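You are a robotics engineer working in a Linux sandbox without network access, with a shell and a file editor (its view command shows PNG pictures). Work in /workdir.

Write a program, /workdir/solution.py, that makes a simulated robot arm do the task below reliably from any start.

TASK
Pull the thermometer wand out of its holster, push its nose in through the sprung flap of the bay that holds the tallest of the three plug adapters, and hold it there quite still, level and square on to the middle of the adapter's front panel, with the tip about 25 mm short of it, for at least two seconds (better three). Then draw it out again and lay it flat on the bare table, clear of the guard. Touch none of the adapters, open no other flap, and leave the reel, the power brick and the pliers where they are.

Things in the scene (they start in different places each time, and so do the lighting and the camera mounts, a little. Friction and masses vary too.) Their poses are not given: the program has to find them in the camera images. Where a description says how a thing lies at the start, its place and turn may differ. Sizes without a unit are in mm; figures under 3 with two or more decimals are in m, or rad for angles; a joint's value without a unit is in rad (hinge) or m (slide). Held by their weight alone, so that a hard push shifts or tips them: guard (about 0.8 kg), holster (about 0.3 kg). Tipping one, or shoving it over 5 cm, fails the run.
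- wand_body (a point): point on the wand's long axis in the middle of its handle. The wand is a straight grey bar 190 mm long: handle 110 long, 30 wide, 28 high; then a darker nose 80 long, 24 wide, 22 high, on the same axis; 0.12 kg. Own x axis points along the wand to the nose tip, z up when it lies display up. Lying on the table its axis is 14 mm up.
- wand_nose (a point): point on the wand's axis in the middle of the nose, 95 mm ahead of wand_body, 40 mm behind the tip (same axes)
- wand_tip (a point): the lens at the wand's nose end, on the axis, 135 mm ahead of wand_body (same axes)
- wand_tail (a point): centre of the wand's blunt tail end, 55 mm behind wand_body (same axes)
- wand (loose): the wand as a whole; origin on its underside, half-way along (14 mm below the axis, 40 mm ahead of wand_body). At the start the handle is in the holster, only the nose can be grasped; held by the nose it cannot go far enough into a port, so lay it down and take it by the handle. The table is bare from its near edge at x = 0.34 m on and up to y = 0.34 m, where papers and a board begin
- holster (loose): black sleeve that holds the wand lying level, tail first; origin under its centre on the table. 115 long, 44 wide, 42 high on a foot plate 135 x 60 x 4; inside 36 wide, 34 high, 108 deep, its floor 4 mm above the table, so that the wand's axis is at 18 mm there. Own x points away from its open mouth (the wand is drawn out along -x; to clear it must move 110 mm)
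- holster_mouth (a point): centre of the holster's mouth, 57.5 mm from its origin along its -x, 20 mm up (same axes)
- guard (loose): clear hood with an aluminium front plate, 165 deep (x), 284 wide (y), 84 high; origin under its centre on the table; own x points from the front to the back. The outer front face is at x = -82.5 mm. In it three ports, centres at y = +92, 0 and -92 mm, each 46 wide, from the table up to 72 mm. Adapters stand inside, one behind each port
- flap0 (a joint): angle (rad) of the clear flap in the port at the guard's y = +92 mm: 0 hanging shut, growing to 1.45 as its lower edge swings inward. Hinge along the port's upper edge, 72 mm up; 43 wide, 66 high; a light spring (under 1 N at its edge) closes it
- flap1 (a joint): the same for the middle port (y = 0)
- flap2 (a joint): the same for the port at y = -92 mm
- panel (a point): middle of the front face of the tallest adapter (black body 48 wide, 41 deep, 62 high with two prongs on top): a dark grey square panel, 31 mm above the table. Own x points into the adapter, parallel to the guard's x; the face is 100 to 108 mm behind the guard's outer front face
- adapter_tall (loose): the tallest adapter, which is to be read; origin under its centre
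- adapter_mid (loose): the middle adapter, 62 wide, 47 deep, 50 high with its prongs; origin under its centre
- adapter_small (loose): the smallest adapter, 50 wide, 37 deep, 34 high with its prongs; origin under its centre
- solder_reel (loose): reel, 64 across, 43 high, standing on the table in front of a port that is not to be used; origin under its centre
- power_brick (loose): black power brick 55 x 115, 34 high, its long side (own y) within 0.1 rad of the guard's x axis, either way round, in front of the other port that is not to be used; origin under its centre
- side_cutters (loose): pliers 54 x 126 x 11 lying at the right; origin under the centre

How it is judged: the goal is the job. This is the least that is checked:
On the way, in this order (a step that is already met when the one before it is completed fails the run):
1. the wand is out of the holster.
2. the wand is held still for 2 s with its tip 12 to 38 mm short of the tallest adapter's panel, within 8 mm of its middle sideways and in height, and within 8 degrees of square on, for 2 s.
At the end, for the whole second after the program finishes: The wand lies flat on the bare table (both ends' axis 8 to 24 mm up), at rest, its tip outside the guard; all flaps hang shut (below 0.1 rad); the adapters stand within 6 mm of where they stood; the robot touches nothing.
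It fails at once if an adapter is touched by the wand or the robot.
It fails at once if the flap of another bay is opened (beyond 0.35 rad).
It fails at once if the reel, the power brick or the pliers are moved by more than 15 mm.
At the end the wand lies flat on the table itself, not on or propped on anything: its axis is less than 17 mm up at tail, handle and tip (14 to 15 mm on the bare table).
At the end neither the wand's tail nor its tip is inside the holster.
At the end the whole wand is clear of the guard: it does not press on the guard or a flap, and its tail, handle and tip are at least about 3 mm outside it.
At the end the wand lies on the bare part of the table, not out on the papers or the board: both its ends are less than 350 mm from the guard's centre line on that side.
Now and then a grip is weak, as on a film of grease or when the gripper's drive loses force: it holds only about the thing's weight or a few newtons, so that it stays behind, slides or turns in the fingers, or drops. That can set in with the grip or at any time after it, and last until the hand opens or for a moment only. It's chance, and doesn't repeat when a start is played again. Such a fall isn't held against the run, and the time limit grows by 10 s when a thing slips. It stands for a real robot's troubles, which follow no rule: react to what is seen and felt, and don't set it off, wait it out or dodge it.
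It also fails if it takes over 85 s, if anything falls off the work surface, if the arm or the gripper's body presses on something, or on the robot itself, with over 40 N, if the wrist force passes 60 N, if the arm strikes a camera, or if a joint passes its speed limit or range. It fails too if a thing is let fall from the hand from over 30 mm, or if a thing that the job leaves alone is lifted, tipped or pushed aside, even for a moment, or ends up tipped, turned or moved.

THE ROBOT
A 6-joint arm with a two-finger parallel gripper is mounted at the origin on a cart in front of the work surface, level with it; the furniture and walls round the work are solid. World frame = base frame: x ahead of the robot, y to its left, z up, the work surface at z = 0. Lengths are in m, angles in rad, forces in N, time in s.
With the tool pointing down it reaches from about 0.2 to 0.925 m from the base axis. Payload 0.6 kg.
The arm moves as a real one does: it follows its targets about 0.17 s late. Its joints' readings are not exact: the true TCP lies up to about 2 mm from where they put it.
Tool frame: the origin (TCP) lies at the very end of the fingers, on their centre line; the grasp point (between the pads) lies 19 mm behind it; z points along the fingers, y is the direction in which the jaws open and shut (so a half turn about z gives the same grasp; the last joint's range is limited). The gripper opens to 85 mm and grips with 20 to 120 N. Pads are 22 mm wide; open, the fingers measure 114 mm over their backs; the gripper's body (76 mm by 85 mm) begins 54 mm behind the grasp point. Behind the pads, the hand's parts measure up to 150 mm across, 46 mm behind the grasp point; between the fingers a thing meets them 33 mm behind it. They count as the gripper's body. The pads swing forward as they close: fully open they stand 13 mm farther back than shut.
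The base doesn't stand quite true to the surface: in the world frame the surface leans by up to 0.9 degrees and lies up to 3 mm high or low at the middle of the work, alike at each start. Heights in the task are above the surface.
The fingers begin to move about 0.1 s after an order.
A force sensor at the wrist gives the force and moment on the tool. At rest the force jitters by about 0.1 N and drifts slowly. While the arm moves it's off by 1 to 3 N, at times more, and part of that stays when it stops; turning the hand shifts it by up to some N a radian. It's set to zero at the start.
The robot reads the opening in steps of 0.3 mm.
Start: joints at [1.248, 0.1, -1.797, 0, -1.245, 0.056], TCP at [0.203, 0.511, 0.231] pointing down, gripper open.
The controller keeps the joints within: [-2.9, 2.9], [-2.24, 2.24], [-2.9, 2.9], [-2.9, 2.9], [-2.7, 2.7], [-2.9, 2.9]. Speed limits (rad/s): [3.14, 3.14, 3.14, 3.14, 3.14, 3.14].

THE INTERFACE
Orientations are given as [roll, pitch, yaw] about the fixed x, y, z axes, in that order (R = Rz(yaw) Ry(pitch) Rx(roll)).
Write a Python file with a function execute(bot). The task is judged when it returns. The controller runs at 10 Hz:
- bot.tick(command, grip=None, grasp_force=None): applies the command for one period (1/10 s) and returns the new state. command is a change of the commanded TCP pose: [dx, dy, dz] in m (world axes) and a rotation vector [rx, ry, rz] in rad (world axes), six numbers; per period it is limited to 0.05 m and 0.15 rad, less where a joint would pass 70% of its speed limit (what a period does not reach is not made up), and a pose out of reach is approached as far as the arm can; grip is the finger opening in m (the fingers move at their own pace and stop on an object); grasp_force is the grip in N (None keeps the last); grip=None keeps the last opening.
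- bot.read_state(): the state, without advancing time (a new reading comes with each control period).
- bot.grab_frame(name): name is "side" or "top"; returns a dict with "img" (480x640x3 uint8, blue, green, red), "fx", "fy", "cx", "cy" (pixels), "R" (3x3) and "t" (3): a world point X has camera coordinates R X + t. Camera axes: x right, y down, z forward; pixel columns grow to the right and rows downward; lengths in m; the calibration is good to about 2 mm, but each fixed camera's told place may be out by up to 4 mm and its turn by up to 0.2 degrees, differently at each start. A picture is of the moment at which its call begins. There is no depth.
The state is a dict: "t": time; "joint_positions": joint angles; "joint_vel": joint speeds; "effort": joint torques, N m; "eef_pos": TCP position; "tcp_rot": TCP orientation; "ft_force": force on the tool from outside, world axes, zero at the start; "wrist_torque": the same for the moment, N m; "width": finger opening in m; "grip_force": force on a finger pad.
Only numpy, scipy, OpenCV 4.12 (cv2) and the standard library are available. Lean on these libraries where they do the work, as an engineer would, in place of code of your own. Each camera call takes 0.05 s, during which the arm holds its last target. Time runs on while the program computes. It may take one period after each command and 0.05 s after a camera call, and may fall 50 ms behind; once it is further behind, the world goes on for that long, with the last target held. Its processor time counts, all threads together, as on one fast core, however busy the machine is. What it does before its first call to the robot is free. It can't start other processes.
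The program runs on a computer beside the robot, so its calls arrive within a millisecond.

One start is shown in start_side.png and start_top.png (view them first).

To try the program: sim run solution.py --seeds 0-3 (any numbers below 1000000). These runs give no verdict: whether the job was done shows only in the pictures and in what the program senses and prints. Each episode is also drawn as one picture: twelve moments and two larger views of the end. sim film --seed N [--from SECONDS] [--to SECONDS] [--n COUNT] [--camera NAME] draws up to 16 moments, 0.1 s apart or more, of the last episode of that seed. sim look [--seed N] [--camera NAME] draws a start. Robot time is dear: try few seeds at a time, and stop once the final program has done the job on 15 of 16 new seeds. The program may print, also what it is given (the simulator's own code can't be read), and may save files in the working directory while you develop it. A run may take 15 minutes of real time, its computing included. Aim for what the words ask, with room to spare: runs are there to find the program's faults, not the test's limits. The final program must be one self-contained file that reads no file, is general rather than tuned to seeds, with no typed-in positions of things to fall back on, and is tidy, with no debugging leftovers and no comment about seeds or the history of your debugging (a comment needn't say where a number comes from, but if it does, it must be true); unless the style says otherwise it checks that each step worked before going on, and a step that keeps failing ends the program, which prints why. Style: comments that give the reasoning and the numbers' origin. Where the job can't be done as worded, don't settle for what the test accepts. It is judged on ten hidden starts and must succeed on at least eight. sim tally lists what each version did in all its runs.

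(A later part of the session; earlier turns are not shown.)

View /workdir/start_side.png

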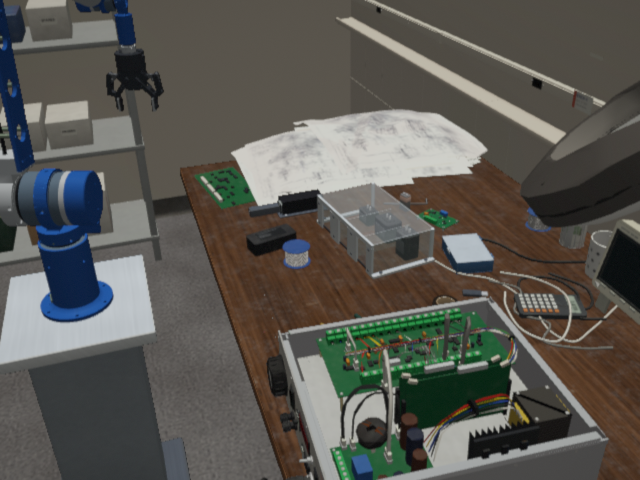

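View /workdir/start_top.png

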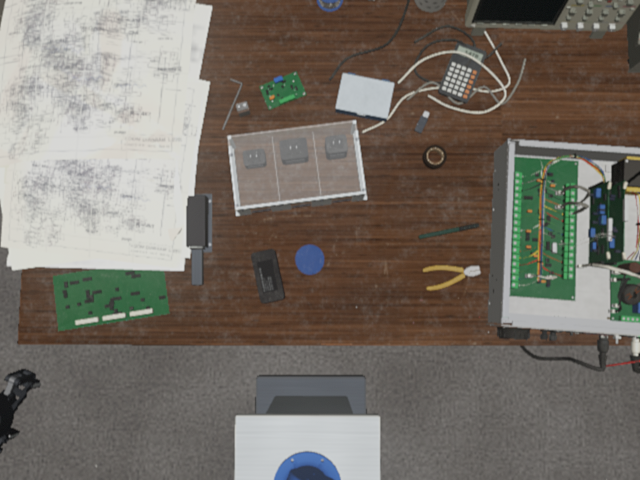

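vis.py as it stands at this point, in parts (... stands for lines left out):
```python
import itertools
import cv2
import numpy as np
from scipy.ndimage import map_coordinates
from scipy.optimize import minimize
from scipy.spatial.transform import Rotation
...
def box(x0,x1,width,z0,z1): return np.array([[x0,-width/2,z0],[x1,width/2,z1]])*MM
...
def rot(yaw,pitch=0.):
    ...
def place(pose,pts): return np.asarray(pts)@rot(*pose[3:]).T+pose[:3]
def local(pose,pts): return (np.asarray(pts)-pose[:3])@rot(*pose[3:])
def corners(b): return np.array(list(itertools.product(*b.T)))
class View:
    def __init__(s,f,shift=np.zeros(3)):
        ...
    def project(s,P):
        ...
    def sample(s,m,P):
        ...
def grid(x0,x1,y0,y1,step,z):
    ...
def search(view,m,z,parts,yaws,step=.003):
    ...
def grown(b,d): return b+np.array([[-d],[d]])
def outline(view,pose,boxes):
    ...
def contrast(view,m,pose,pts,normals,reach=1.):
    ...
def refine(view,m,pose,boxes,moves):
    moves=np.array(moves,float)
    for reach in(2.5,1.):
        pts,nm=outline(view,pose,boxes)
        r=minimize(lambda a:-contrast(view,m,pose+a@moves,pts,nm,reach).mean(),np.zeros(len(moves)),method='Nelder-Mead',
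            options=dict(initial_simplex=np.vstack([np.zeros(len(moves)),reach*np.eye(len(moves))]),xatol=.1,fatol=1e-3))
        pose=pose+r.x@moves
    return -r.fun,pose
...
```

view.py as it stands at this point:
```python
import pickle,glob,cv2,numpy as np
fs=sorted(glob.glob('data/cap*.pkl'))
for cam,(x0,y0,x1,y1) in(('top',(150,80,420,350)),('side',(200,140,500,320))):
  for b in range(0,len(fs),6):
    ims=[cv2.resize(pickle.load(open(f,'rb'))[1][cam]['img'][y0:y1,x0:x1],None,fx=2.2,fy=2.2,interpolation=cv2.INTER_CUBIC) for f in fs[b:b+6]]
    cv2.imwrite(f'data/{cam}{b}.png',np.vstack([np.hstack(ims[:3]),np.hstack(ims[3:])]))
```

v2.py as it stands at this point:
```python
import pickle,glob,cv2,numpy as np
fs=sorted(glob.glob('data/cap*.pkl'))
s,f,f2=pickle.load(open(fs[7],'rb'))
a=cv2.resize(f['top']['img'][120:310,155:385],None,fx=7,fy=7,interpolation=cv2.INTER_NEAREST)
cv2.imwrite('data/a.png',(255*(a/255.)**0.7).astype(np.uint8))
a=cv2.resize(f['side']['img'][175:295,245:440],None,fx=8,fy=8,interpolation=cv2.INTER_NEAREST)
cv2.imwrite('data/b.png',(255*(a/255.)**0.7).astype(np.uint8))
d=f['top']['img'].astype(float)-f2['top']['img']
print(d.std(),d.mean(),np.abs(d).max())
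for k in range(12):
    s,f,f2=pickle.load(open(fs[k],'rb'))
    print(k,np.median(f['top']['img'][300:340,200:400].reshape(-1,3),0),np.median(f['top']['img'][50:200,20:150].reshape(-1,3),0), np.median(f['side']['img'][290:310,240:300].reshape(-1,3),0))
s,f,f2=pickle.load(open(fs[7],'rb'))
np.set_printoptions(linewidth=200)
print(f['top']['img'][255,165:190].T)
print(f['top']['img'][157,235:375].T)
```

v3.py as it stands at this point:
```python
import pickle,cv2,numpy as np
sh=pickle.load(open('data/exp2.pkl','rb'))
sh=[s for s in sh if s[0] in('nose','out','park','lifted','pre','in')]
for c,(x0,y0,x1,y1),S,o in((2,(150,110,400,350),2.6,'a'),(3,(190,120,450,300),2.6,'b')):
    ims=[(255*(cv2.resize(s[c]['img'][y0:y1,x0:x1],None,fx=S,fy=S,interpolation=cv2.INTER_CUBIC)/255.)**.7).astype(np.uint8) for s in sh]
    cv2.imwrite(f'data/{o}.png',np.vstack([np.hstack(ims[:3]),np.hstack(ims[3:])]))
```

```bash
cd /workdir; cat > solution.py <<'E'
"""Read the tallest plug adapter with the thermometer wand.

The wand is drawn out of its holster by the nose, laid down, taken by the handle, turned
round, held in front of the adapter and laid down again. One loop drives all this: look where
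the wand lies, take it, do as much as that grip allows, put it down. So a wand that slips or
drops is simply found and taken again.

Things are placed in the "map": the top camera's idea of x and y, and the height above the
table. The camera's error (up to 9 mm) is measured by looking at the wand in the hand.
A pose is [x, y, z, yaw, pitch], with the pitch positive nose down.
"""
import itertools

import cv2
import numpy as np
from scipy.ndimage import distance_transform_edt, map_coordinates
from scipy.optimize import minimize
from scipy.spatial.transform import Rotation

cv2.setNumThreads(1)
MM = 1e-3


def box(x0, x1, width, z0, z1, y=0):
    """Corners of a box given in mm; the first is the lowest, the last the highest."""
    return MM * np.array(list(itertools.product((x0, x1), (y - width / 2, y + width / 2), (z0, z1))))


# Sizes from the task. The wand's origin is the middle of its handle, on its axis.
TAIL, TIP, AXIS_UP = -55 * MM, 135 * MM, 14 * MM
WAND = [box(-55, 55, 30, -14, 14), box(55, 135, 24, -11, 11)]
BALANCE = 30 * MM                   # centroid of those two boxes
SLEEVE, FOOT = box(-57.5, 57.5, 44, 0, 42), box(-67.5, 67.5, 60, 0, 4)
HOLSTERED_NOSE = box(-141, -58, 24, 7, 29)      # in the holster's frame, as seen in the pictures
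GUARD = box(-82.5, 82.5, 284, 0, 84)
FRONT, PORTS, PANEL_UP = -82.5 * MM, (92 * MM, 0.0, -92 * MM), 31 * MM
BRICK, REEL = box(-57.5, 57.5, 55, 0, 34), box(-32, 32, 64, 0, 43)
REEL_TOP = MM * np.array([[32 * np.cos(a), 32 * np.sin(a), z]
                          for a in np.arange(16) * np.pi / 8 for z in (41, 43)])
# Origin in the middle of the front face's lower edge. The two lower ones without their
# prongs, for which 13 mm is allowed.
ADAPTERS = {"tall": box(0, 41, 48, 0, 62), "mid": box(0, 47, 62, 0, 37), "small": box(0, 37, 50, 0, 21)}
# The guard's sharpest bright lines, measured in the top pictures: front bar and dividers.
GUARD_LINES = [box(-83.5, -76.5, 260, 83, 84), box(-65, 70, 3, 54, 55, 46), box(-65, 70, 3, 54, 55, -46)]

STAND_OFF = 25 * MM                 # from the tip to the panel
HOLD_TICKS = 32
READ_GRIP = 17 * MM                 # as near the balance point as leaves the hand clear of the guard
FINGERS_BELOW_AXIS = 9 * MM         # keeps the finger ends 5 mm off the table
OPENING = 48 * MM                   # the nose plus 12 mm a side; fits between brick and reel
FIRM, GENTLE = 80.0, 20.0           # grip, N
WRIST_LIMIT = 2.75                  # the last joint's 2.9 rad, less a margin
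TRAVEL_UP = 105 * MM                # the empty hand passes over the guard
LOW, HIGH = 6 * MM, 56 * MM         # the carried wand's underside: skimming, or over the reel
AREA = (0.20, 0.90, -0.36, 0.36)    # x and y range that is searched for things
PARK = np.array([0.25, 0.44, 0.15])  # near the start pose, where the arm hides nothing in AREA


class Failure(Exception):
    """The job cannot go on."""


class Upset(Exception):
    """The wand has slipped or met something: it must be put down and taken afresh."""


# ---------------------------------------------------------------- geometry

def rotation(yaw, pitch=0.0):
    c, s, cp, sp = np.cos(yaw), np.sin(yaw), np.cos(pitch), np.sin(pitch)
    return np.array([[c * cp, -s, c * sp], [s * cp, c, s * sp], [-sp, 0, cp]])


def place(pose, points):
    return np.asarray(points) @ rotation(*pose[3:]).T + pose[:3]


def local(pose, points):
    return (np.asarray(points) - pose[:3]) @ rotation(*pose[3:])


def moved(pose, x=0.0, y=0.0, z=0.0, yaw=0.0):
    """The pose shifted along its own axes, then turned."""
    return np.r_[place(pose, [x, y, z]), pose[3] + yaw, pose[4]]


def wrap(angle):
    return (angle + np.pi) % (2 * np.pi) - np.pi


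def grown(shape, margin):
    return shape + margin * np.sign(shape - shape.mean(0))


def grid(x0, x1, y0, y1, step, z=0.0):
    x, y = np.meshgrid(np.arange(x0, x1, step), np.arange(y0, y1, step), indexing="ij")
    return np.stack([x, y, np.full_like(x, z)], -1)


def distance(pose, shape, points):
    """Signed horizontal distance of points from a box."""
    d = np.abs(local(pose, points) - shape.mean(0))[..., :2] - np.ptp(shape, axis=0)[:2] / 2
    return np.linalg.norm(np.maximum(d, 0), axis=-1) + np.minimum(d.max(-1), 0)


def spread(poses, discs):
    """Discs [x, y, underside, radius] placed at many level poses [x, y, z, yaw] at once."""
    x, y, z, yaw = (np.asarray(poses)[..., i, None] for i in range(4))
    c, s = np.cos(yaw), np.sin(yaw)
    return np.stack([x + c * discs[:, 0] - s * discs[:, 1],
                     y + s * discs[:, 0] + c * discs[:, 1], z + discs[:, 2]], -1)


def wand_discs(grip=0.0, pitch=0.0):
    """The wand as upright discs, about the point `grip` of its axis."""
    along = np.linspace(TAIL + 10 * MM, TIP - 10 * MM, 11) - grip
    return np.array([[a * np.cos(pitch), 0, -AXIS_UP - a * np.sin(pitch), 15 * MM] for a in along])


def hand_discs(grip=0.0):
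    """The hand at OPENING as upright discs, relative to the wand's axis: fingers, links, body."""
    fingers = [[0, y, 0, 13] for y in (-28, 28)]
    links = [[0, y, 42, 21] for y in (-54, -27, 0, 27, 54)]
    return MM * np.array(fingers + links + [[0, 0, 73, 45]]) + [grip, 0, -FINGERS_BELOW_AXIS, 0]


def wrist_angle(x, y, yaw):
    """The last joint's angle with the tool down; the arm's plane runs 31 mm beside its base axis."""
    return np.arctan2(y, x) + np.arcsin(31 * MM / np.hypot(x, y)) - yaw


# ---------------------------------------------------------------- vision

class View:
    """One picture, balanced on its brightest parts (the papers)."""

    def __init__(self, frame, shift=0.0):
        self.axes = np.asarray(frame["R"])
        self.eye = -self.axes.T @ frame["t"] + shift
        self.focal = np.array([frame["fx"], frame["fy"]])
        self.centre = np.array([frame["cx"], frame["cy"]])
        self.raw = frame["img"].astype(np.float32)
        few = self.raw[::6, ::6].reshape(-1, 3)
        image = self.raw / np.median(few[few.sum(1) >= np.percentile(few.sum(1), 96)], 0)
        blue, _, red = cv2.split(image)
        table = grid(0.34, 0.60, -0.30, 0.25, 10 * MM)      # mostly bare in any start
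        # Red less blue is 1 on the wood, about 0 on anything grey, and linear across an edge.
        self.wood = (red - blue) / np.median(self.sample(red - blue, table))
        self.light = cv2.transform(image, np.full((1, 3), 1 / 3))
        self.wood_light = np.median(self.sample(self.light, table))

    def dark(self):
        """About 1 on dark grey things, 0 on wood and on paper."""
        return (1 - np.minimum(self.wood, 1.2)) * np.clip((1 - self.light) / 0.55, 0, 1)

    def blue(self):
        return np.clip(-self.wood - 0.3, 0, 1)

    def change(self, before):
        """1 where the colour differs from an earlier view by 40 levels or more."""
        squares = cv2.transform((self.raw - before.raw) ** 2, np.ones((1, 3)))
        return np.minimum(np.sqrt(squares) / 40, 1)

    def project(self, points):
        p = (points - self.eye) @ self.axes.T
        return p[..., :2] / p[..., 2:] * self.focal + self.centre

    def sample(self, image, points):
        return map_coordinates(image, np.moveaxis(self.project(points), -1, 0)[::-1], order=1)

    def hidden(self, points, pose, shape):
        """Which points fall within a convex shape's outline, or within a pixel of it."""
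        hull = cv2.convexHull(self.project(place(pose, shape)).astype(np.float32))
        return np.array([cv2.pointPolygonTest(hull, tuple(p), True) > -0.7 for p in self.project(points)], bool)


def search(view, image, height, parts, yaws, step=3 * MM):
    """Best level pose for a template of weighted boxes (earlier ones cover later ones)."""
    cells = grid(*AREA, step, height)
    plan = view.sample(image, cells).astype(np.float32)
    reach = step * np.ceil(max(np.linalg.norm(shape[:, :2], axis=1).max() for shape, _ in parts) / step)
    patch = grid(-reach, reach + step / 2, -reach, reach + step / 2, step)
    best_score, best_pose = -np.inf, None
    for yaw in yaws:
        kernel = np.zeros(patch.shape[:2], np.float32)
        for shape, weight in parts:
            part = (distance(np.array([0, 0, 0, yaw, 0]), shape, patch) <= 0) & (kernel == 0)
            kernel[part] = weight / part.sum()
        scores = cv2.filter2D(plan, -1, kernel, borderType=cv2.BORDER_CONSTANT)
        if scores.max() > best_score:
            best_score, best_pose = scores.max(), np.r_[cells.reshape(-1, 3)[scores.argmax(), :2], 0, yaw, 0]
    return best_score, best_pose


class Outline:
    """A point for each pixel along the outline of some convex shapes, and how well they fit."""

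    def __init__(self, view, image, pose, shapes, covers=()):
        self.view, self.image = view, image
        points, normals = [], []
        for shape in shapes:
            pixels = view.project(place(pose, shape))
            hull = cv2.convexHull(pixels.astype(np.float32), returnPoints=False)[:, 0]
            own_points, own_normals = [], []
            for i, j in zip(hull, np.roll(hull, -1)):
                du, dv = pixels[j] - pixels[i]
                length = np.hypot(du, dv)
                for t in np.arange(0.5, length) / length:
                    own_points.append(shape[i] + t * (shape[j] - shape[i]))
                    own_normals.append([dv / length, -du / length])
            seen = np.ones(len(own_points), bool)
            for cover in [(pose, other) for other in shapes if other is not shape] + list(covers):
                seen &= ~view.hidden(place(pose, own_points), *cover)
            points.append(np.array(own_points)[seen])
            normals.append(np.array(own_normals)[seen])
        self.points, self.normals = np.concatenate(points), np.concatenate(normals)

    def contrast(self, pose, reach):
        """Inside less outside, `reach` pixels to either side of each point."""
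        pixels, step = self.view.project(place(pose, self.points)), reach * self.normals
        values = map_coordinates(self.image, np.r_[pixels - step, pixels + step].T[::-1], order=1)
        return values[:len(pixels)] - values[len(pixels):]


def refine(outlines_at, pose_at, start):
    """Raise the outlines' contrast over parameters scaled to about a mm: widely, then finely."""
    values = np.array(start, float)
    for reach in (2.5, 1.0):
        outlines = outlines_at(pose_at(values))
        count = max(sum(len(o.points) for o in outlines), 1)
        simplex = values + reach * np.eye(len(values) + 1, len(values), -1)
        result = minimize(lambda v: -sum(o.contrast(pose_at(v), reach).sum() for o in outlines) / count,
                          values, method="Nelder-Mead",
                          options={"initial_simplex": simplex, "xatol": 0.1, "fatol": 1e-3})
        values = result.x
    return -result.fun, values


def fit(view, image, pose, shapes, turn=True, covers=()):
    """Refine where a thing stands on the table."""
    def pose_at(v):
        return moved(pose, v[0] * MM, v[1] * MM, yaw=v[2] * 0.01 if turn else 0.0)

    score, values = refine(lambda p: [Outline(view, image, p, shapes, covers)], pose_at, np.zeros(2 + turn))
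    return score, pose_at(values)


def require(score, least, what):
    if score < least:
        raise Failure(f"cannot make out {what} (score {score:.2f})")


class Scene:
    """What stands where, from one pair of pictures taken before the arm moves."""

    def __init__(self, top_frame, side_frame):
        self.top = top = View(top_frame)
        dark = top.dark()

        bright = np.clip((top.light / top.wood_light - 1) / 0.6, 0, 1)
        score, pose = search(top, bright, 84 * MM, [(GUARD, 1), (grown(GUARD, 20 * MM), -1)],
                             np.arange(-0.4, 0.41, 0.05), 4 * MM)
        require(score, 0.4, "the guard")
        pose = fit(top, bright, pose, [GUARD])[1]
        self.guard = fit(top, top.light, pose, GUARD_LINES)[1]

        parts = [(HOLSTERED_NOSE, 0.5), (box(-60, 65, 52, 0, 42), 0.5),
                 (grown(HOLSTERED_NOSE, 15 * MM), -0.6), (grown(FOOT, 12 * MM), -0.4)]
        score, pose = search(top, np.clip(dark, 0, 1), 25 * MM, parts, np.arange(-0.6, 0.61, 0.06))
        require(score, 0.4, "the holster with the wand")
        self.holster = fit(top, dark, pose, [HOLSTERED_NOSE, SLEEVE, FOOT])[1]
        self.wand = moved(self.holster, HOLSTERED_NOSE[0, 0] + TIP, 0, 18 * MM, np.pi)
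        self.nose_light = np.median(top.sample(top.light, place(self.wand, grid(0.07, 0.13, -0.005, 0.006, 0.005))))

        score, pose = search(top, top.blue(), 43 * MM, [(REEL, 1), (grown(REEL, 10 * MM), -1)], [0.0])
        require(score, 0.4, "the reel")
        self.reel = fit(top, top.blue(), pose, [REEL_TOP], turn=False)[1]

        score, pose = search(top, np.clip(dark, 0, 1) * (top.light < top.wood_light), 30 * MM,
                             [(BRICK, 1), (grown(BRICK, 12 * MM), -1), (grown(BRICK, 25 * MM), -0.5)],
                             self.guard[3] + np.arange(-0.1, 0.11, 0.05))
        require(score, 0.4, "the power brick")
        self.brick = fit(top, dark, pose, [BRICK])[1]

        self.find_panel()
        self.align_side(side_frame)
        self.map_bare_table()

    def find_panel(self):
        """Try each adapter's outline in each bay and take the assignment that fits best."""
        fits = {(name, bay): fit(self.top, -self.top.wood, moved(self.guard, FRONT + 104 * MM, y), [shape], turn=False)
                for name, shape in ADAPTERS.items() for bay, y in enumerate(PORTS)}
        order = max(itertools.permutations(ADAPTERS), key=lambda o: sum(fits[n, b][0] for b, n in enumerate(o)))
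        bay = order.index("tall")
        self.port = moved(self.guard, FRONT, PORTS[bay], PANEL_UP)
        if min(abs(local(self.port, thing[:3])[1]) for thing in (self.reel, self.brick)) < 46 * MM:
            raise Failure("the reel or the brick stands before the bay taken for the tallest adapter's")
        depth, aside, _ = local(self.port, fits["tall", bay][1][:3])
        self.panel = moved(self.port, np.clip(depth, 100 * MM, 108 * MM), aside)
        print(f"adapters from the left: {', '.join(order)}; panel {depth / MM:.1f} mm in, {aside / MM:+.1f} mm aside")

    def align_side(self, frame):
        """Shift the side camera across its line of sight until it agrees about the reel's top."""
        view = View(frame)

        def pose_at(v):
            return self.reel + np.r_[MM * np.asarray(v) @ view.axes[:2], 0, 0]

        outline = Outline(view, view.blue(), self.reel, [REEL_TOP])
        start = max(itertools.product(range(-16, 17, 4), repeat=2), key=lambda v: outline.contrast(pose_at(v), 2.5).sum())
        score, values = refine(lambda _: [outline], pose_at, start)
        require(score, 0.2, "the reel from the side")
        self.side_shift = (self.reel - pose_at(values))[:3]
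        self.side = View(frame, self.side_shift)

    def map_bare_table(self):
        """For each cell of AREA, the distance to the nearest that is not bare wood."""
        top, cells = self.top, grid(*AREA, 2 * MM)
        woody = (cv2.blur(top.wood, (3, 3)) > 0.35) & (top.light < 1.6 * top.wood_light)
        # Dust on the wood is smaller than any thing.
        self.woody = cv2.morphologyEx(woody.astype(np.float32), cv2.MORPH_CLOSE, np.ones((3, 3)))
        bare = top.sample(self.woody, cells) > 0.5
        self.edge = cells[np.argmax(bare.mean(1) > 0.5), 0, 0]
        bare |= (distance(self.holster, grown(HOLSTERED_NOSE, 10 * MM), cells) < 0) & (top.sample(top.light, cells) < 0.7)
        self.bare = distance_transform_edt(bare) * 2 * MM

    def bare_margin(self, poses, discs):
        """How far the discs stay from everything but bare table."""
        cells = (spread(poses, discs)[..., :2] - [AREA[0], AREA[2]]) / (2 * MM)
        return (map_coordinates(self.bare, np.moveaxis(cells, -1, 0), order=1) - discs[:, 3]).min(-1)

    def solids(self):
        return [(self.guard, GUARD), (self.holster, SLEEVE), (self.holster, FOOT), (self.brick, BRICK), (self.reel, REEL)]

    def clearance(self, poses, discs):
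        """How far the discs stay beside or above the things that stand on the table."""
        points = spread(poses, discs)
        return np.min([np.maximum(distance(pose, shape, points) - discs[:, 3], points[..., 2] - shape[-1, 2]).min(-1)
                       for pose, shape in self.solids()], 0)

    def way_out(self, wand):
        """The move that draws the wand out of the holster or a port; None if it is in neither."""
        tail, tip = place(wand, [[TAIL, 0, 0], [TIP, 0, 0]])
        if distance(self.holster, FOOT, tail) < 0 and tail[2] < SLEEVE[-1, 2] and np.cos(wand[3] - self.holster[3]) < -0.9:
            return -rotation(self.holster[3])[:, 0] * (local(self.holster, tail)[0] - FOOT[0, 0] + 10 * MM)
        if distance(self.guard, GUARD, tip) < 3 * MM and np.cos(wand[3] - self.guard[3]) > 0.7:
            return -rotation(wand[3])[:, 0] * (local(self.guard, tip)[0] - FRONT + 25 * MM)
        return None

    def find_wand(self, top, side):
        """The wand's pose wherever it lies, with the arm parked."""
        self.holster = fit(top, top.dark(), self.holster, [SLEEVE, FOOT])[1]
        # Evidence for the wand: +1 grey and new, -1 wood or old clutter, 0 where it may lie hidden.
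        grey = np.clip(1.5 - 2 * top.wood, 0, 1)
        fresh, hides = top.change(self.top), np.zeros_like(grey)
        cv2.fillConvexPoly(fresh, self.hull(top, self.wand, grown(np.vstack(WAND), 8 * MM)), 1.0)
        covers = [(self.guard, GUARD), (self.holster, grown(SLEEVE, 2 * MM)), (self.holster, grown(FOOT, 2 * MM))]
        for cover in covers:
            cv2.fillConvexPoly(hides, self.hull(top, *cover), 1.0)
        evidence = (2 * grey * fresh * (top.light < 0.85) - 1) * (1 - hides)
        bar = box(-95, 95, 27, 0, 28)
        score, middle = search(top, evidence, 20 * MM, [(bar, 1), (grown(bar, 10 * MM), -0.7)], np.arange(0, np.pi, 0.08))
        require(score, 0.6, "the wand")

        def shading(pose):
            """The handle's rim is about half as light again as the nose."""
            points = place(pose, grid(TAIL + 5 * MM, TIP, -9 * MM, 10 * MM, 6 * MM, 11 * MM)[:, ::3].reshape(-1, 3))
            lighter = np.clip(top.sample(top.light, points) / self.nose_light - 1.25, -0.25, 0.25)
            return np.sum(lighter * top.sample(1 - hides, points) * np.sign(55 * MM - local(pose, points)[:, 0]))

        pose = max((moved(moved(middle, yaw=turn), -40 * MM, 0, AXIS_UP) for turn in (0, np.pi)), key=shading)
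        pose = fit(top, 1 - top.wood, pose, WAND, covers=covers)[1]
        if self.way_out(pose) is not None or self.clearance(pose[:4], wand_discs()) > 0:
            return pose
        return self.propped(pose, top, side, covers)

    def propped(self, flat, top, side, covers):
        """A wand that overlaps another thing may lean on it: the side view tells height and pitch."""
        def pose_at(v):
            rise = v[2] * MM
            sight = (top.eye - flat[:3]) / (top.eye[2] - flat[2])
            return moved(flat, v[0] * MM, v[1] * MM) + np.r_[rise * sight, 0, v[3] * 0.01]

        images = [(top, top.change(self.top)), (side, side.change(self.side))]
        outline = Outline(*images[1], flat, WAND)
        start = max(itertools.product([0], [0], range(0, 61, 4), range(-44, 45, 4)),
                    key=lambda v: outline.contrast(pose_at(v), 2.5).sum())
        return pose_at(refine(lambda p: [Outline(*images[0], p, WAND, covers), Outline(*images[1], p, WAND)], pose_at, start)[1])

    @staticmethod
    def hull(view, pose, shape):
        return cv2.convexHull(np.round(view.project(place(pose, shape))).astype(np.int32))

    def find_held_wand(self, top, side, held, grip):
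        """How the wand lies in the hand; `held` is the pose expected of its axis at `grip`.

        Returns the score and the errors along, aside, up and in pitch.
        """
        def pose_at(v):
            pose = moved(held, v[0] * MM, v[1] * MM, v[2] * MM)
            pose[4] = v[3] * 0.01
            return moved(pose, -grip)

        # From above, loss of the wood's colour also shows the nose through the guard's lid.
        lost_wood = np.clip((self.top.wood - top.wood) / np.maximum(self.top.wood, 0.4), -0.3, 1.3)
        first_place = np.zeros_like(lost_wood)
        cv2.fillConvexPoly(first_place, self.hull(top, self.holster, grown(HOLSTERED_NOSE, 8 * MM)), 1.0)
        from_top = np.where(first_place > 0, np.clip(1 - top.wood, -0.3, 1.3), lost_wood)
        from_side = side.change(self.side)
        cv2.fillConvexPoly(first_place := np.zeros_like(from_side), self.hull(side, self.holster, grown(HOLSTERED_NOSE, 8 * MM)), 1.0)
        from_side = np.where(first_place > 0, np.clip(1 - side.wood, 0, 1), from_side)
        hand = [(held, box(-16, 16, 64, -12, 45)), (held, box(-24, 24, 130, 40, 70)),
                (held, box(-42, 42, 84, 64, 170)), (held, box(-32, 32, 64, 170, 360))]

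        def outlines_at(pose):
            return [Outline(top, from_top, pose, WAND, hand), Outline(side, from_side, pose, WAND, hand)]

        outlines = outlines_at(pose_at(np.zeros(4)))

        def coarse(v):
            return sum(o.contrast(pose_at(v), 2.5).sum() for o in outlines)

        start = np.zeros(4)
        for i, steps in ((3, range(-80, 81, 4)), (1, range(-9, 10, 3)), (0, range(-60, 61, 4)),
                         (2, range(-18, 7, 3)), (3, range(-80, 81, 4))):
            start = max((np.r_[start[:i], step, start[i + 1:]] for step in steps), key=coarse)
        score, values = refine(outlines_at, pose_at, start)
        return score, values * [MM, MM, MM, 0.01]


# ---------------------------------------------------------------- the arm

class Arm:
    """Moves of the downward tool; a target is [x, y, z, yaw] in the robot's frame."""

    def __init__(self, bot):
        self.bot = bot
        self.state = bot.read_state()
        self.target = np.r_[self.state["eef_pos"], self.state["tcp_rot"][2]]
        self.attitude = Rotation.from_euler("xyz", self.state["tcp_rot"])
        self.opening, self.squeeze = None, FIRM

    def pose(self):
        return np.r_[self.state["eef_pos"], self.target[3] + wrap(self.state["tcp_rot"][2] - self.target[3])]

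    def step(self, target):
        attitude = Rotation.from_euler("xyz", [np.pi, 0, target[3]])
        command = np.r_[target[:3] - self.target[:3], (attitude * self.attitude.inv()).as_rotvec()]
        self.state = self.bot.tick(command, grip=self.opening, grasp_force=self.squeeze)
        self.target, self.attitude = np.array(target), attitude

    def wait(self, ticks):
        for _ in range(ticks):
            self.step(self.target)

    def move(self, goal, speed, via=None, watch=None, settle=3):
        """Ease along a parabola drawn towards `via`; `speed` is the peak, a radian counting as 0.22 m."""
        start, goal = self.target, np.asarray(goal, float)
        via = (start + goal) / 2 if via is None else via
        slopes = np.diff(curve(start, via, goal, ease(np.linspace(0, 1, 21))), axis=0) * 20
        peak = np.maximum(np.linalg.norm(slopes[:, :3], axis=1), 0.22 * np.abs(slopes[:, 3])).max()
        ticks = int(np.ceil(10 * max(peak / speed, np.sqrt(peak / 0.3), 0.1)))
        for target in list(curve(start, via, goal, ease(np.arange(1, ticks + 1) / ticks))) + [goal] * settle:
            self.step(target)
            if watch:
                watch()

    def trim(self, goal):
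        """Make up the millimetre by which the arm settles off its target."""
        self.move(self.target + goal - self.pose(), 0.05)

    def lower(self, height, speed, limit):
        """Go down to `height` unless the force rises by `limit` first; True if it did."""
        rest = self.state["ft_force"][2]
        while self.target[2] > height:
            self.step(self.target - [0, 0, min(speed / 10, self.target[2] - height + 1e-6), 0])
            if self.state["ft_force"][2] - rest > limit:
                self.step(np.r_[self.target[:2], self.pose()[2], self.target[3]])
                return True
        return False


def ease(u):
    return u * u * (3 - 2 * u)


def curve(start, via, goal, u):
    u = u[:, None]
    return (1 - u) ** 2 * start + 2 * u * (1 - u) * np.asarray(via)[..., None, :] + u ** 2 * goal


# ---------------------------------------------------------------- the job

class Job:
    def __init__(self, bot):
        self.bot, self.arm = bot, Arm(bot)
        self.scene = Scene(bot.grab_frame("top"), bot.grab_frame("side"))
        self.touches = []
        self.read = False
        # A Kalman filter's state: the map's offset from the robot's frame in x and y, and the
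        # point of the wand's axis that is gripped.
        self.estimate, self.covariance = np.zeros(3), np.diag([4 * MM, 4 * MM, 0]) ** 2
        self.turn = 0.0                 # the tool's yaw less the wand's
        self.pitch = self.sag = 0.0     # of a wand that has slipped in the fingers
        self.gripped_width = 0.0

    def say(self, text):
        print(f"{self.arm.state['t']:5.1f} s  {text}")

    # The hand's place is told as the map pose [x, y, z, yaw] of the wand's axis between the pads.

    def table_height(self, point):
        if len(self.touches) < 2:
            return self.touches[0][2] if self.touches else 0.0
        a, b = self.touches
        span = (b - a)[:2]
        return a[2] + (b - a)[2] * np.clip((point[:2] - a[:2]) @ span / (span @ span), -0.5, 1.5)

    def map_to_robot(self, pose):
        return np.r_[-self.estimate[:2], self.table_height(pose) - FINGERS_BELOW_AXIS, self.turn]

    def tool(self, held):
        return held[:4] + self.map_to_robot(held)

    def held(self):
        pose = self.arm.pose()
        return np.r_[pose - self.map_to_robot(pose), 0]

    def held_wand(self):
        return moved(self.held() + [0, 0, -self.sag, 0, self.pitch], -self.estimate[2])

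    def views(self):
        top, side = self.bot.grab_frame("top"), self.bot.grab_frame("side")
        return View(top), View(side, self.scene.side_shift)

    def rise(self):
        """Lift the empty hand to where it may travel."""
        if self.arm.target[2] < TRAVEL_UP:
            self.arm.move(np.r_[self.arm.target[:2], TRAVEL_UP, self.arm.target[3]], 0.25, settle=1)

    def fly(self, goal):
        """Take the empty hand over everything and straight down to `goal`."""
        self.rise()
        self.arm.move(np.r_[goal[:2], TRAVEL_UP, goal[3]], 0.32, settle=2)
        forces = [self.arm.state["ft_force"][2]]

        def watch():
            if self.arm.state["ft_force"][2] - forces[0] > 10:
                self.rise()
                raise Failure("the hand met something on its way down")

        self.arm.move(goal, 0.16, watch=watch)

    def feel_table(self):
        """Touch the table before the port and before the holster: it may be 7 mm off z = 0."""
        scene = self.scene
        self.arm.opening = 0.0
        for wish in (moved(scene.port, -75 * MM), moved(scene.wand, TIP + 30 * MM)):
            spots = grid(-0.08, 0.081, -0.08, 0.081, 0.01).reshape(-1, 3) + [*wish[:2], AXIS_UP]
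            spots = np.c_[spots, np.full(len(spots), wish[3] % np.pi - np.pi * (wish[3] % np.pi > np.pi / 2))]
            room = np.minimum(scene.clearance(spots, hand_discs()), scene.bare_margin(spots, hand_discs()[:2]))
            spot = spots[np.argmin(np.linalg.norm(spots[:, :2] - wish[:2], axis=1) - 10 * np.minimum(room, 15 * MM))]
            self.fly(np.r_[spot[:2], self.table_height(spot) + 8 * MM, spot[3]])
            # At 5 mm/s the arm's lag adds about 10 N before it stops.
            if not self.arm.lower(-12 * MM, 5 * MM, 2.5):
                raise Failure("felt no table")
            self.touches.append(self.arm.pose()[:3])
        self.say("table at " + " and ".join(f"{p[2] / MM:+.1f}" for p in self.touches) + " mm")

    def can_read_from(self, poses):
        """Whether wands lying at these poses can be taken by the handle and turned to the port."""
        x, y, _ = np.moveaxis(spread(poses, np.array([[READ_GRIP, 0, 0]]))[..., 0, :], -1, 0)
        return np.abs(wrap(wrist_angle(x, y, poses[..., 3]))) < WRIST_LIMIT

    def choose_grip(self, wand):
        """The point of the axis nearest READ_GRIP where the hand has room."""
        grips = READ_GRIP + np.arange(-11, 19) * 5 * MM
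        grips = grips[np.abs(grips - 55 * MM) > 14 * MM]        # not astride the shoulder
        poses = np.array([moved(wand, g)[:4] for g in grips])
        room = self.scene.clearance(poses, hand_discs())
        # Before the camera's error is known the hand needs more room.
        wanted = 5 * MM if self.gripped_width else 15 * MM
        best = np.argmin(np.abs(grips - READ_GRIP) - 100 * np.minimum(room, wanted))
        if room[best] < 0:
            raise Failure("no room for the fingers anywhere along the wand")
        return grips[best]

    def take(self, wand, grip, for_reading):
        held = moved(wand, grip)
        wrist = wrist_angle(*held[:2], held[3])
        # For reading the tool faces the way the wand does; otherwise a half turn will do too.
        self.turn = wrist - (wrap(wrist) if for_reading else wrap(2 * wrist) / 2)
        self.arm.opening, self.arm.squeeze = OPENING, FIRM
        goal = self.tool(held)
        self.fly(goal)
        self.arm.trim(goal)
        self.arm.opening = 0.0
        self.arm.wait(5)
        self.gripped_width = self.arm.state["width"]
        self.pitch, self.sag = wand[4], 0.0
        # The camera's error along the wand goes into the grip.
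        link = np.array([[1, 0, 0], [0, 1, 0], [np.cos(wand[3]), np.sin(wand[3]), 0]])
        self.estimate[2], self.covariance = grip, link @ self.covariance @ link.T
        if not 18 * MM < self.gripped_width < 36 * MM:
            raise Upset(f"the fingers closed to {self.gripped_width / MM:.0f} mm")

    def holding(self):
        return self.arm.state["width"] > 15 * MM

    def shift(self, goal, speed, via=None, settle=3):
        """Move the held wand; stop if it is lost or runs into something."""
        forces = [self.arm.state["ft_force"]]

        def watch():
            if not self.holding():
                raise Upset("the wand has left the fingers")
            # The sensor wanders by several N as the hand turns, so only a quick rise counts.
            forces.append(self.arm.state["ft_force"])
            if np.linalg.norm(forces[-1] - forces[-5:][0]) > 12:
                self.arm.move(self.arm.pose(), 0.5)
                raise Upset("the wand or the hand met something")

        self.arm.move(self.tool(goal), speed, None if via is None else self.tool(via), watch, settle)

    def look(self):
        """Measure the wand in the hand and update the estimate; says how it has slipped, if it has."""
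        held = self.held()
        score, (along, aside, up, pitch) = self.scene.find_held_wand(*self.views(), held, self.estimate[2])
        self.arm.wait(1)
        if score < 0.3:
            return "the wand is not seen in the hand"
        axes = rotation(held[3])[:2, :2]
        sensing = np.c_[axes.T, [-1, 0]]
        # The camera's error differs by about a mm from place to place.
        self.covariance += np.eye(3) * MM ** 2
        doubt = sensing @ self.covariance @ sensing.T + np.eye(2) * (0.5 * MM) ** 2
        slid = abs(along) > 3 * np.sqrt(doubt[0, 0])
        tip_up = up - (TIP - self.estimate[2]) * np.sin(pitch)
        if slid or abs(pitch) > 0.05 or abs(tip_up) > 4.5 * MM:
            self.estimate[2] -= along
            self.pitch, self.sag = pitch, -up
            return f"the wand has slid {along / MM:+.0f} mm, sunk {-up / MM:.0f} mm and tipped {np.degrees(pitch):+.0f} degrees"
        gain = self.covariance @ sensing.T @ np.linalg.inv(doubt)
        self.estimate += gain @ [along, aside]
        self.covariance -= gain @ sensing @ self.covariance
        self.pitch = self.sag = 0.0
        return None

    def check(self):
        if trouble := self.look():
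            raise Upset(trouble)

    def carry(self, goal):
        """Carry the wand to `goal` round the guard, as low as the things in the way allow."""
        scene, start, goal = self.scene, self.held()[:4], goal[:4].copy()
        wand = wand_discs(self.estimate[2], self.pitch) - [0, 0, self.sag, 0]
        discs, drop = np.r_[wand, hand_discs()], -wand[:, 2].min()
        # Of the goal's equal yaws, the one that suits the wrist.
        wrist = wrist_angle(*goal[:2], goal[3] + self.turn)
        goal[3] += wrist - wrap(wrist)
        swing = (goal - start)[3] / 2
        bends = np.array(list(itertools.product(np.arange(-0.24, 0.13, 0.04), np.arange(-0.15, 0.16, 0.05), [0],
                                                (-swing, 0, swing))))
        best = (np.inf,)
        for height in (LOW + drop, HIGH + drop):
            a, b = (np.r_[p[:2], height, p[3]] for p in (start, goal))
            vias = (a + b) / 2 + bends
            paths = curve(a, vias, b, np.linspace(0, 1, 21))
            room = scene.clearance(paths, discs)
            balance = spread(paths, np.array([[BALANCE - self.estimate[2], 0, 0]]))[..., 0, 0]
            # A short way, with 12 mm of room, and the wand's weight well over the table in case it drops.
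            cost = (np.linalg.norm(np.diff(paths[..., :2], axis=1), axis=2).sum(1) + 5 * height
                    + 10 * np.maximum(12 * MM - room, 0).sum(1)
                    + np.maximum(scene.edge + 70 * MM - balance, 0).sum(1))
            cost[room.min(1) < min(3 * MM, room[0, 0] - MM)] = np.inf
            cost[np.abs(wrist_angle(paths[..., 0], paths[..., 1], paths[..., 3] + self.turn)).max(1) > 2.87] = np.inf
            if cost.min() < best[0]:
                best = (cost.min(), a, vias[cost.argmin()], b)
        if len(best) == 1:
            raise Failure("no free way to carry the wand")
        _, a, via, b = best
        self.shift(a, 0.12, settle=1)
        self.shift(b, 0.25, via)

    def take_reading(self):
        scene = self.scene
        self.shift(self.held() + [0, 0, 15 * MM, 0, 0], 0.08)
        self.check()

        def tip_short_of_panel(gap):
            held = moved(scene.panel, self.estimate[2] - TIP - gap)
            held[3] = self.held()[3] + wrap(held[3] - self.held()[3])
            return held

        # Far enough out that the tip is clear of the flap even before the camera's error is known.
        outside = local(scene.port, scene.panel[:3])[0] + 28 * MM
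        self.carry(tip_short_of_panel(outside))
        self.shift(tip_short_of_panel(outside), 0.1)
        self.check()
        self.arm.trim(self.tool(tip_short_of_panel(outside)))
        try:
            self.shift(tip_short_of_panel(STAND_OFF), 0.08)
            self.arm.trim(self.tool(tip_short_of_panel(STAND_OFF)))
            self.check_aim()
            self.arm.wait(HOLD_TICKS)
            # A slip does not undo itself: aimed well before and after means aimed well throughout.
            self.check_aim()
            self.read = True
        finally:
            if self.holding():
                self.arm.move(self.tool(tip_short_of_panel(outside)), 0.1)

    def check_aim(self):
        self.check()
        gap, aside, _ = local(self.scene.panel, place(self.held_wand(), [TIP, 0, 0])) / MM
        self.say(f"tip {-gap:.1f} mm short of the panel, {aside:+.1f} mm aside")
        if abs(gap + STAND_OFF / MM) > 8 or abs(aside) > 5:
            raise Upset("the tip is off its mark")

    def choose_site(self):
        """A pose near the hand where the wand lies free on bare table and can be taken again."""
        scene, grip, here = self.scene, self.estimate[2], self.held()[:4]
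        steps = np.r_[0, np.outer([-1, 1], [10, 20, 30, 45, 60, 80, 100, 125, 150]).ravel()] * MM
        turns = np.r_[0, np.outer([-1, 1], [0.1, 0.25, 0.45, 0.7, 1.0, 1.3]).ravel()]
        moves = np.array(list(itertools.product(steps, steps, [0], turns)))
        sites = np.r_[here[:2], AXIS_UP, here[3]] + moves
        wand = wand_discs(grip)
        keep = (scene.bare_margin(sites, wand) > 0) & (np.abs(wrist_angle(*sites.T[:2], sites[:, 3] + self.turn)) < WRIST_LIMIT)
        hands = hand_discs()
        if not self.read:
            hands = np.r_[hands, hand_discs(READ_GRIP - grip)]
            origins = np.c_[spread(sites, np.array([[-grip, 0, 0]]))[:, 0], sites[:, 3]]
            keep &= self.can_read_from(origins + [0, 0, 0, 0.1]) & self.can_read_from(origins - [0, 0, 0, 0.1])
        moves, sites = moves[keep], sites[keep]
        low = np.r_[wand, hands[hands[:, 2] < 0]]
        room = np.minimum(scene.clearance(sites, np.r_[wand, hands]), scene.bare_margin(sites, low))
        if not np.any(room > 3 * MM):
            raise Failure("no free place to lay the wand")
        cost = np.linalg.norm(moves * [1, 1, 0, 0.1], axis=1) - 12 * np.minimum(room, 20 * MM)
        return sites[np.argmin(np.where(room > 3 * MM, cost, np.inf))]

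    def put_down(self):
        """Lay the wand on the table, however it now lies in the fingers, and let go."""
        arm = self.arm
        if self.holding():
            arm.wait(1)
            if trouble := self.look():
                self.say(trouble)
            try:
                # A wand that has stayed behind in the holster or the port is let go where it is.
                if self.scene.way_out(self.held_wand()) is None:
                    self.carry(self.choose_site())
            except Upset as upset:
                self.say(upset)
        if self.holding():
            # Gripped gently, a wand that has tipped or sunk yields to the table and comes level.
            arm.squeeze = GENTLE
            arm.wait(2)
            floor = self.tool(np.r_[self.held()[:2], AXIS_UP, 0])[2] - 1.5 * MM
            if not arm.lower(floor + 6 * MM + max(self.sag, 0), 40 * MM, 10):
                arm.lower(floor, 10 * MM, 6)
            arm.wait(2)
        arm.opening = OPENING
        arm.wait(4)

    def find_wand(self):
        """Park the arm out of the cameras' way and look."""
        self.rise()
        wrist = wrist_angle(*PARK[:2], self.arm.target[3])
        self.arm.move(np.r_[PARK, self.arm.target[3] + wrist - np.clip(wrist, -1.2, 1.2)], 0.32, settle=2)
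        return self.scene.find_wand(*self.views())

    def lies_free(self, wand):
        scene = self.scene
        return (scene.way_out(wand) is None and scene.clearance(wand[:4], wand_discs()) > 3 * MM
                and abs(wand[2] - AXIS_UP) < 5 * MM and abs(wand[4]) < 0.06)

    def run(self):
        scene = self.scene
        self.feel_table()
        wand = scene.wand
        for _ in range(6):
            grip, way_out = self.choose_grip(wand), scene.way_out(wand)
            ready = not self.read and grip == READ_GRIP and self.lies_free(wand) and self.can_read_from(wand[:4])
            self.say(f"taking the wand {(TIP - grip) / MM:.0f} mm from its tip")
            try:
                self.take(wand, grip, ready)
                if ready:
                    self.take_reading()
                else:
                    # Half the holster's 6 mm of headroom.
                    self.shift(self.held() + [0, 0, 2.5 * MM, 0, 0], 0.05)
                    if way_out is not None:
                        self.shift(self.held() + np.r_[way_out, 0, 0], 0.12)
            except Upset as upset:
                self.say(upset)
            self.put_down()
            wand = self.find_wand()
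            if self.read and self.lies_free(wand) and scene.bare_margin(wand[:4], wand_discs()) > 0:
                self.say("done: the adapter is read and the wand lies on the bare table")
                return
        raise Failure("the job is still not done after six grips")


def execute(bot):
    try:
        Job(bot).run()
    except Failure as failure:
        print(f"giving up: {failure}")
E
cat > t2.py <<'E'
import solution as S, pickle,glob,time,numpy as np,cv2
np.set_printoptions(precision=4,suppress=True,linewidth=200)
r0=S.require
def rq(s,l,w): print('  %s %.2f'%(w,s),end=''); r0(s,l,w)
S.require=rq
outs=[]
for k,fn in enumerate(sorted(glob.glob('data/cap*.pkl'))):
    s,f,f2=pickle.load(open(fn,'rb')); t=time.process_time()
    sc=S.Scene(f['top'],f['side'])
    print(k,round(time.process_time()-t,2),sc.guard,sc.holster,S.local(sc.guard,sc.reel[:3]),S.local(sc.guard,sc.brick[:3]),sc.side_shift,sc.edge)
    outs.append(np.clip(sc.bare[::-1,::-1]*8000+(sc.bare[::-1,::-1]>0)*60,0,255).astype(np.uint8))
    if k==0: sc0=sc
cv2.imwrite('data/a.png',np.vstack([np.hstack(outs[i:i+4]) for i in(0,4,8)]))
sh={s[0]:s for s in pickle.load(open('data/exp2.pkl','rb'))}
sc=S.Scene(sh['start'][2],sh['start'][3])
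for n in('start','park','end'):
    t=time.process_time();print(n,sc.find_wand(S.View(sh[n][2]),S.View(sh[n][3],sc.side_shift)),time.process_time()-t)
print(sc.wand)
for n,g,turn in(('out',.093,np.pi),('lifted',.01,0),('pre',.01,0),('in',.01,0),('back',.01,0)):
    st=sh[n][1]; held=np.r_[st['eef_pos']+[0,0,.008],st['tcp_rot'][2]+turn,0]
    t=time.process_time();print(n,sc.find_held_wand(S.View(sh[n][2]),S.View(sh[n][3],sc.side_shift),held,g),time.process_time()-t)
E
OMP_NUM_THREADS=1 OPENBLAS_NUM_THREADS=1 python3 t2.py
```

View /workdir/data/a.png

```text
  the guard 0.69  the holster with the wand 0.78  the reel 0.80  the power brick 0.77adapters from the left: tall, small, mid; panel 104.1 mm in, -18.2 mm aside
  the reel from the side 0.950 0.38 [ 0.6746 -0.048   0.      0.1168  0.    ] [0.6494 0.1667 0.     0.1539 0.    ] [-0.2178 -0.1072  0.    ] [0.0014 0.2144 0.    ] [-0.0087  0.0043  0.0025] 0.3000000000000001
  the guard 0.76  the holster with the wand 0.73  the reel 0.79  the power brick 0.78adapters from the left: mid, tall, small; panel 106.7 mm in, +2.4 mm aside
  the reel from the side 0.951 0.37 [ 0.6387 -0.0277  0.     -0.1269  0.    ] [ 0.6198  0.2352  0.     -0.1025  0.    ] [-0.202   0.0914  0.    ] [-0.0478  0.2551  0.    ] [ 0.0039 -0.0016 -0.0006] 0.3040000000000001
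  the guard 0.73  the holster with the wand 0.73  the reel 0.81  the power brick 0.77adapters from the left: small, tall, mid; panel 105.3 mm in, +0.7 mm aside
  the reel from the side 0.962 0.36 [ 0.6836 -0.0555  0.     -0.1062  0.    ] [0.5759 0.1849 0.     0.118  0.    ] [-0.2    -0.0918  0.    ] [-0.2163  0.0983  0.    ] [ 0.0017 -0.003  -0.0042] 0.3040000000000001
  the guard 0.79  the holster with the wand 0.77  the reel 0.80  the power brick 0.70adapters from the left: small, mid, tall; panel 105.9 mm in, -0.1 mm aside
  the reel from the side 0.963 0.36 [ 0.6338 -0.0495  0.      0.0231  0.    ] [0.5769 0.2523 0.     0.1113 0.    ] [-0.1987 -0.0001  0.    ] [-0.2058  0.089   0.    ] [-0.0016  0.0001 -0.0006] 0.3020000000000001
  the guard 0.73  the holster with the wand 0.68  the reel 0.82  the power brick 0.76adapters from the left: tall, small, mid; panel 106.0 mm in, -1.1 mm aside
  the reel from the side 0.964 0.35 [ 0.6517 -0.055   0.     -0.1112  0.    ] [0.5611 0.2383 0.     0.2237 0.    ] [-0.1908 -0.0929  0.    ] [-0.2017  0.0023  0.    ] [-0.0042  0.0025  0.0019] 0.3000000000000001
  the guard 0.70  the holster with the wand 0.61  the reel 0.81  the power brick 0.74adapters from the left: mid, tall, small; panel 103.6 mm in, +3.1 mm aside
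  the reel from the side 0.985 0.36 [ 0.6965 -0.0596  0.     -0.0577  0.    ] [0.5632 0.2156 0.     0.0529 0.    ] [-0.2085  0.0929  0.    ] [-0.2244 -0.0849  0.    ] [ 0.0009 -0.0021 -0.003 ] 0.3040000000000001
  the guard 0.75  the holster with the wand 0.72  the reel 0.81  the power brick 0.81adapters from the left: small, tall, mid; panel 107.0 mm in, -2.4 mm aside
  the reel from the side 0.976 0.37 [ 0.6444 -0.0599  0.     -0.0286  0.    ] [0.5713 0.1535 0.     0.0244 0.    ] [-0.2186 -0.0842  0.    ] [-0.2254  0.0894  0.    ] [-0.0045 -0.002  -0.0055] 0.3020000000000001
  the guard 0.72  the holster with the wand 0.75  the reel 0.81  the power brick 0.78adapters from the left: small, mid, tall; panel 104.7 mm in, -0.6 mm aside
  the reel from the side 0.967 0.35 [ 0.6725 -0.0246  0.     -0.0676  0.    ] [ 0.5975  0.2551  0.     -0.0678  0.    ] [-0.1994  0.0058  0.    ] [-0.2149  0.089   0.    ] [ 0.0015 -0.0026 -0.0036] 0.3020000000000001
  the guard 0.75  the holster with the wand 0.61  the reel 0.80  the power brick 0.73adapters from the left: small, tall, mid; panel 102.9 mm in, -0.3 mm aside
  the reel from the side 0.878 0.36 [0.6393 0.0143 0.     0.0763 0.    ] [ 0.4948  0.2414  0.     -0.09    0.    ] [-0.2048 -0.092   0.    ] [-0.2261  0.0904  0.    ] [-0.0031 -0.0004 -0.0022] 0.2
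  the guard 0.66  the holster with the wand 0.71  the reel 0.81  the power brick 0.72adapters from the left: tall, mid, small; panel 107.8 mm in, +2.2 mm aside
  the reel from the side 0.989 0.36 [ 0.6856 -0.0545  0.      0.0719  0.    ] [0.527  0.1871 0.     0.0435 0.    ] [-0.2018 -0.0022  0.    ] [-0.212  -0.0849  0.    ] [ 0.0075 -0.0025 -0.0005] 0.3060000000000001
  the guard 0.68  the holster with the wand 0.65  the reel 0.80  the power brick 0.74adapters from the left: small, tall, mid; panel 105.3 mm in, +2.9 mm aside
  the reel from the side 0.9010 0.39 [ 0.6992 -0.0782  0.     -0.0918  0.    ] [0.636  0.217  0.     0.0889 0.    ] [-0.218  -0.0847  0.    ] [-0.2228  0.0956  0.    ] [ 0.001  -0.0026 -0.0038] 0.3020000000000001
  the guard 0.77  the holster with the wand 0.74  the reel 0.80  the power brick 0.76adapters from the left: mid, small, tall; panel 106.8 mm in, -2.4 mm aside
  the reel from the side 0.9711 0.37 [ 0.6154 -0.0747  0.     -0.1218  0.    ] [0.5455 0.2467 0.     0.2068 0.    ] [-0.1966  0.0943  0.    ] [-0.2135  0.0001  0.    ] [-0.0048 -0.0017 -0.0053] 0.2960000000000001
  the guard 0.69  the holster with the wand 0.78  the reel 0.80  the power brick 0.77adapters from the left: tall, small, mid; panel 104.1 mm in, -18.2 mm aside
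  the reel from the side 0.95  the wand 0.59
Traceback (most recent call last):
  File "/workdir/t2.py", line 17, in <module>
    t=time.process_time();print(n,sc.find_wand(S.View(sh[n][2]),S.View(sh[n][3],sc.side_shift)),time.process_time()-t)
                                  ~~~~~~~~~~~~^^^^^^^^^^^^^^^^^^^^^^^^^^^^^^^^^^^^^^^^^^^^^^^^^
  File "/workdir/solution.py", line 363, in find_wand
    require(score, 0.6, "the wand")
    ~~~~~~~^^^^^^^^^^^^^^^^^^^^^^^^
  File "/workdir/t2.py", line 4, in rq
    def rq(s,l,w): print('  %s %.2f'%(w,s),end=''); r0(s,l,w)
                                                    ~~^^^^^^^
  File "/workdir/solution.py", line 250, in require
    raise Failure(f"cannot make out {what} (score {score:.2f})")
solution.Failure: cannot make out the wand (score 0.59)
```

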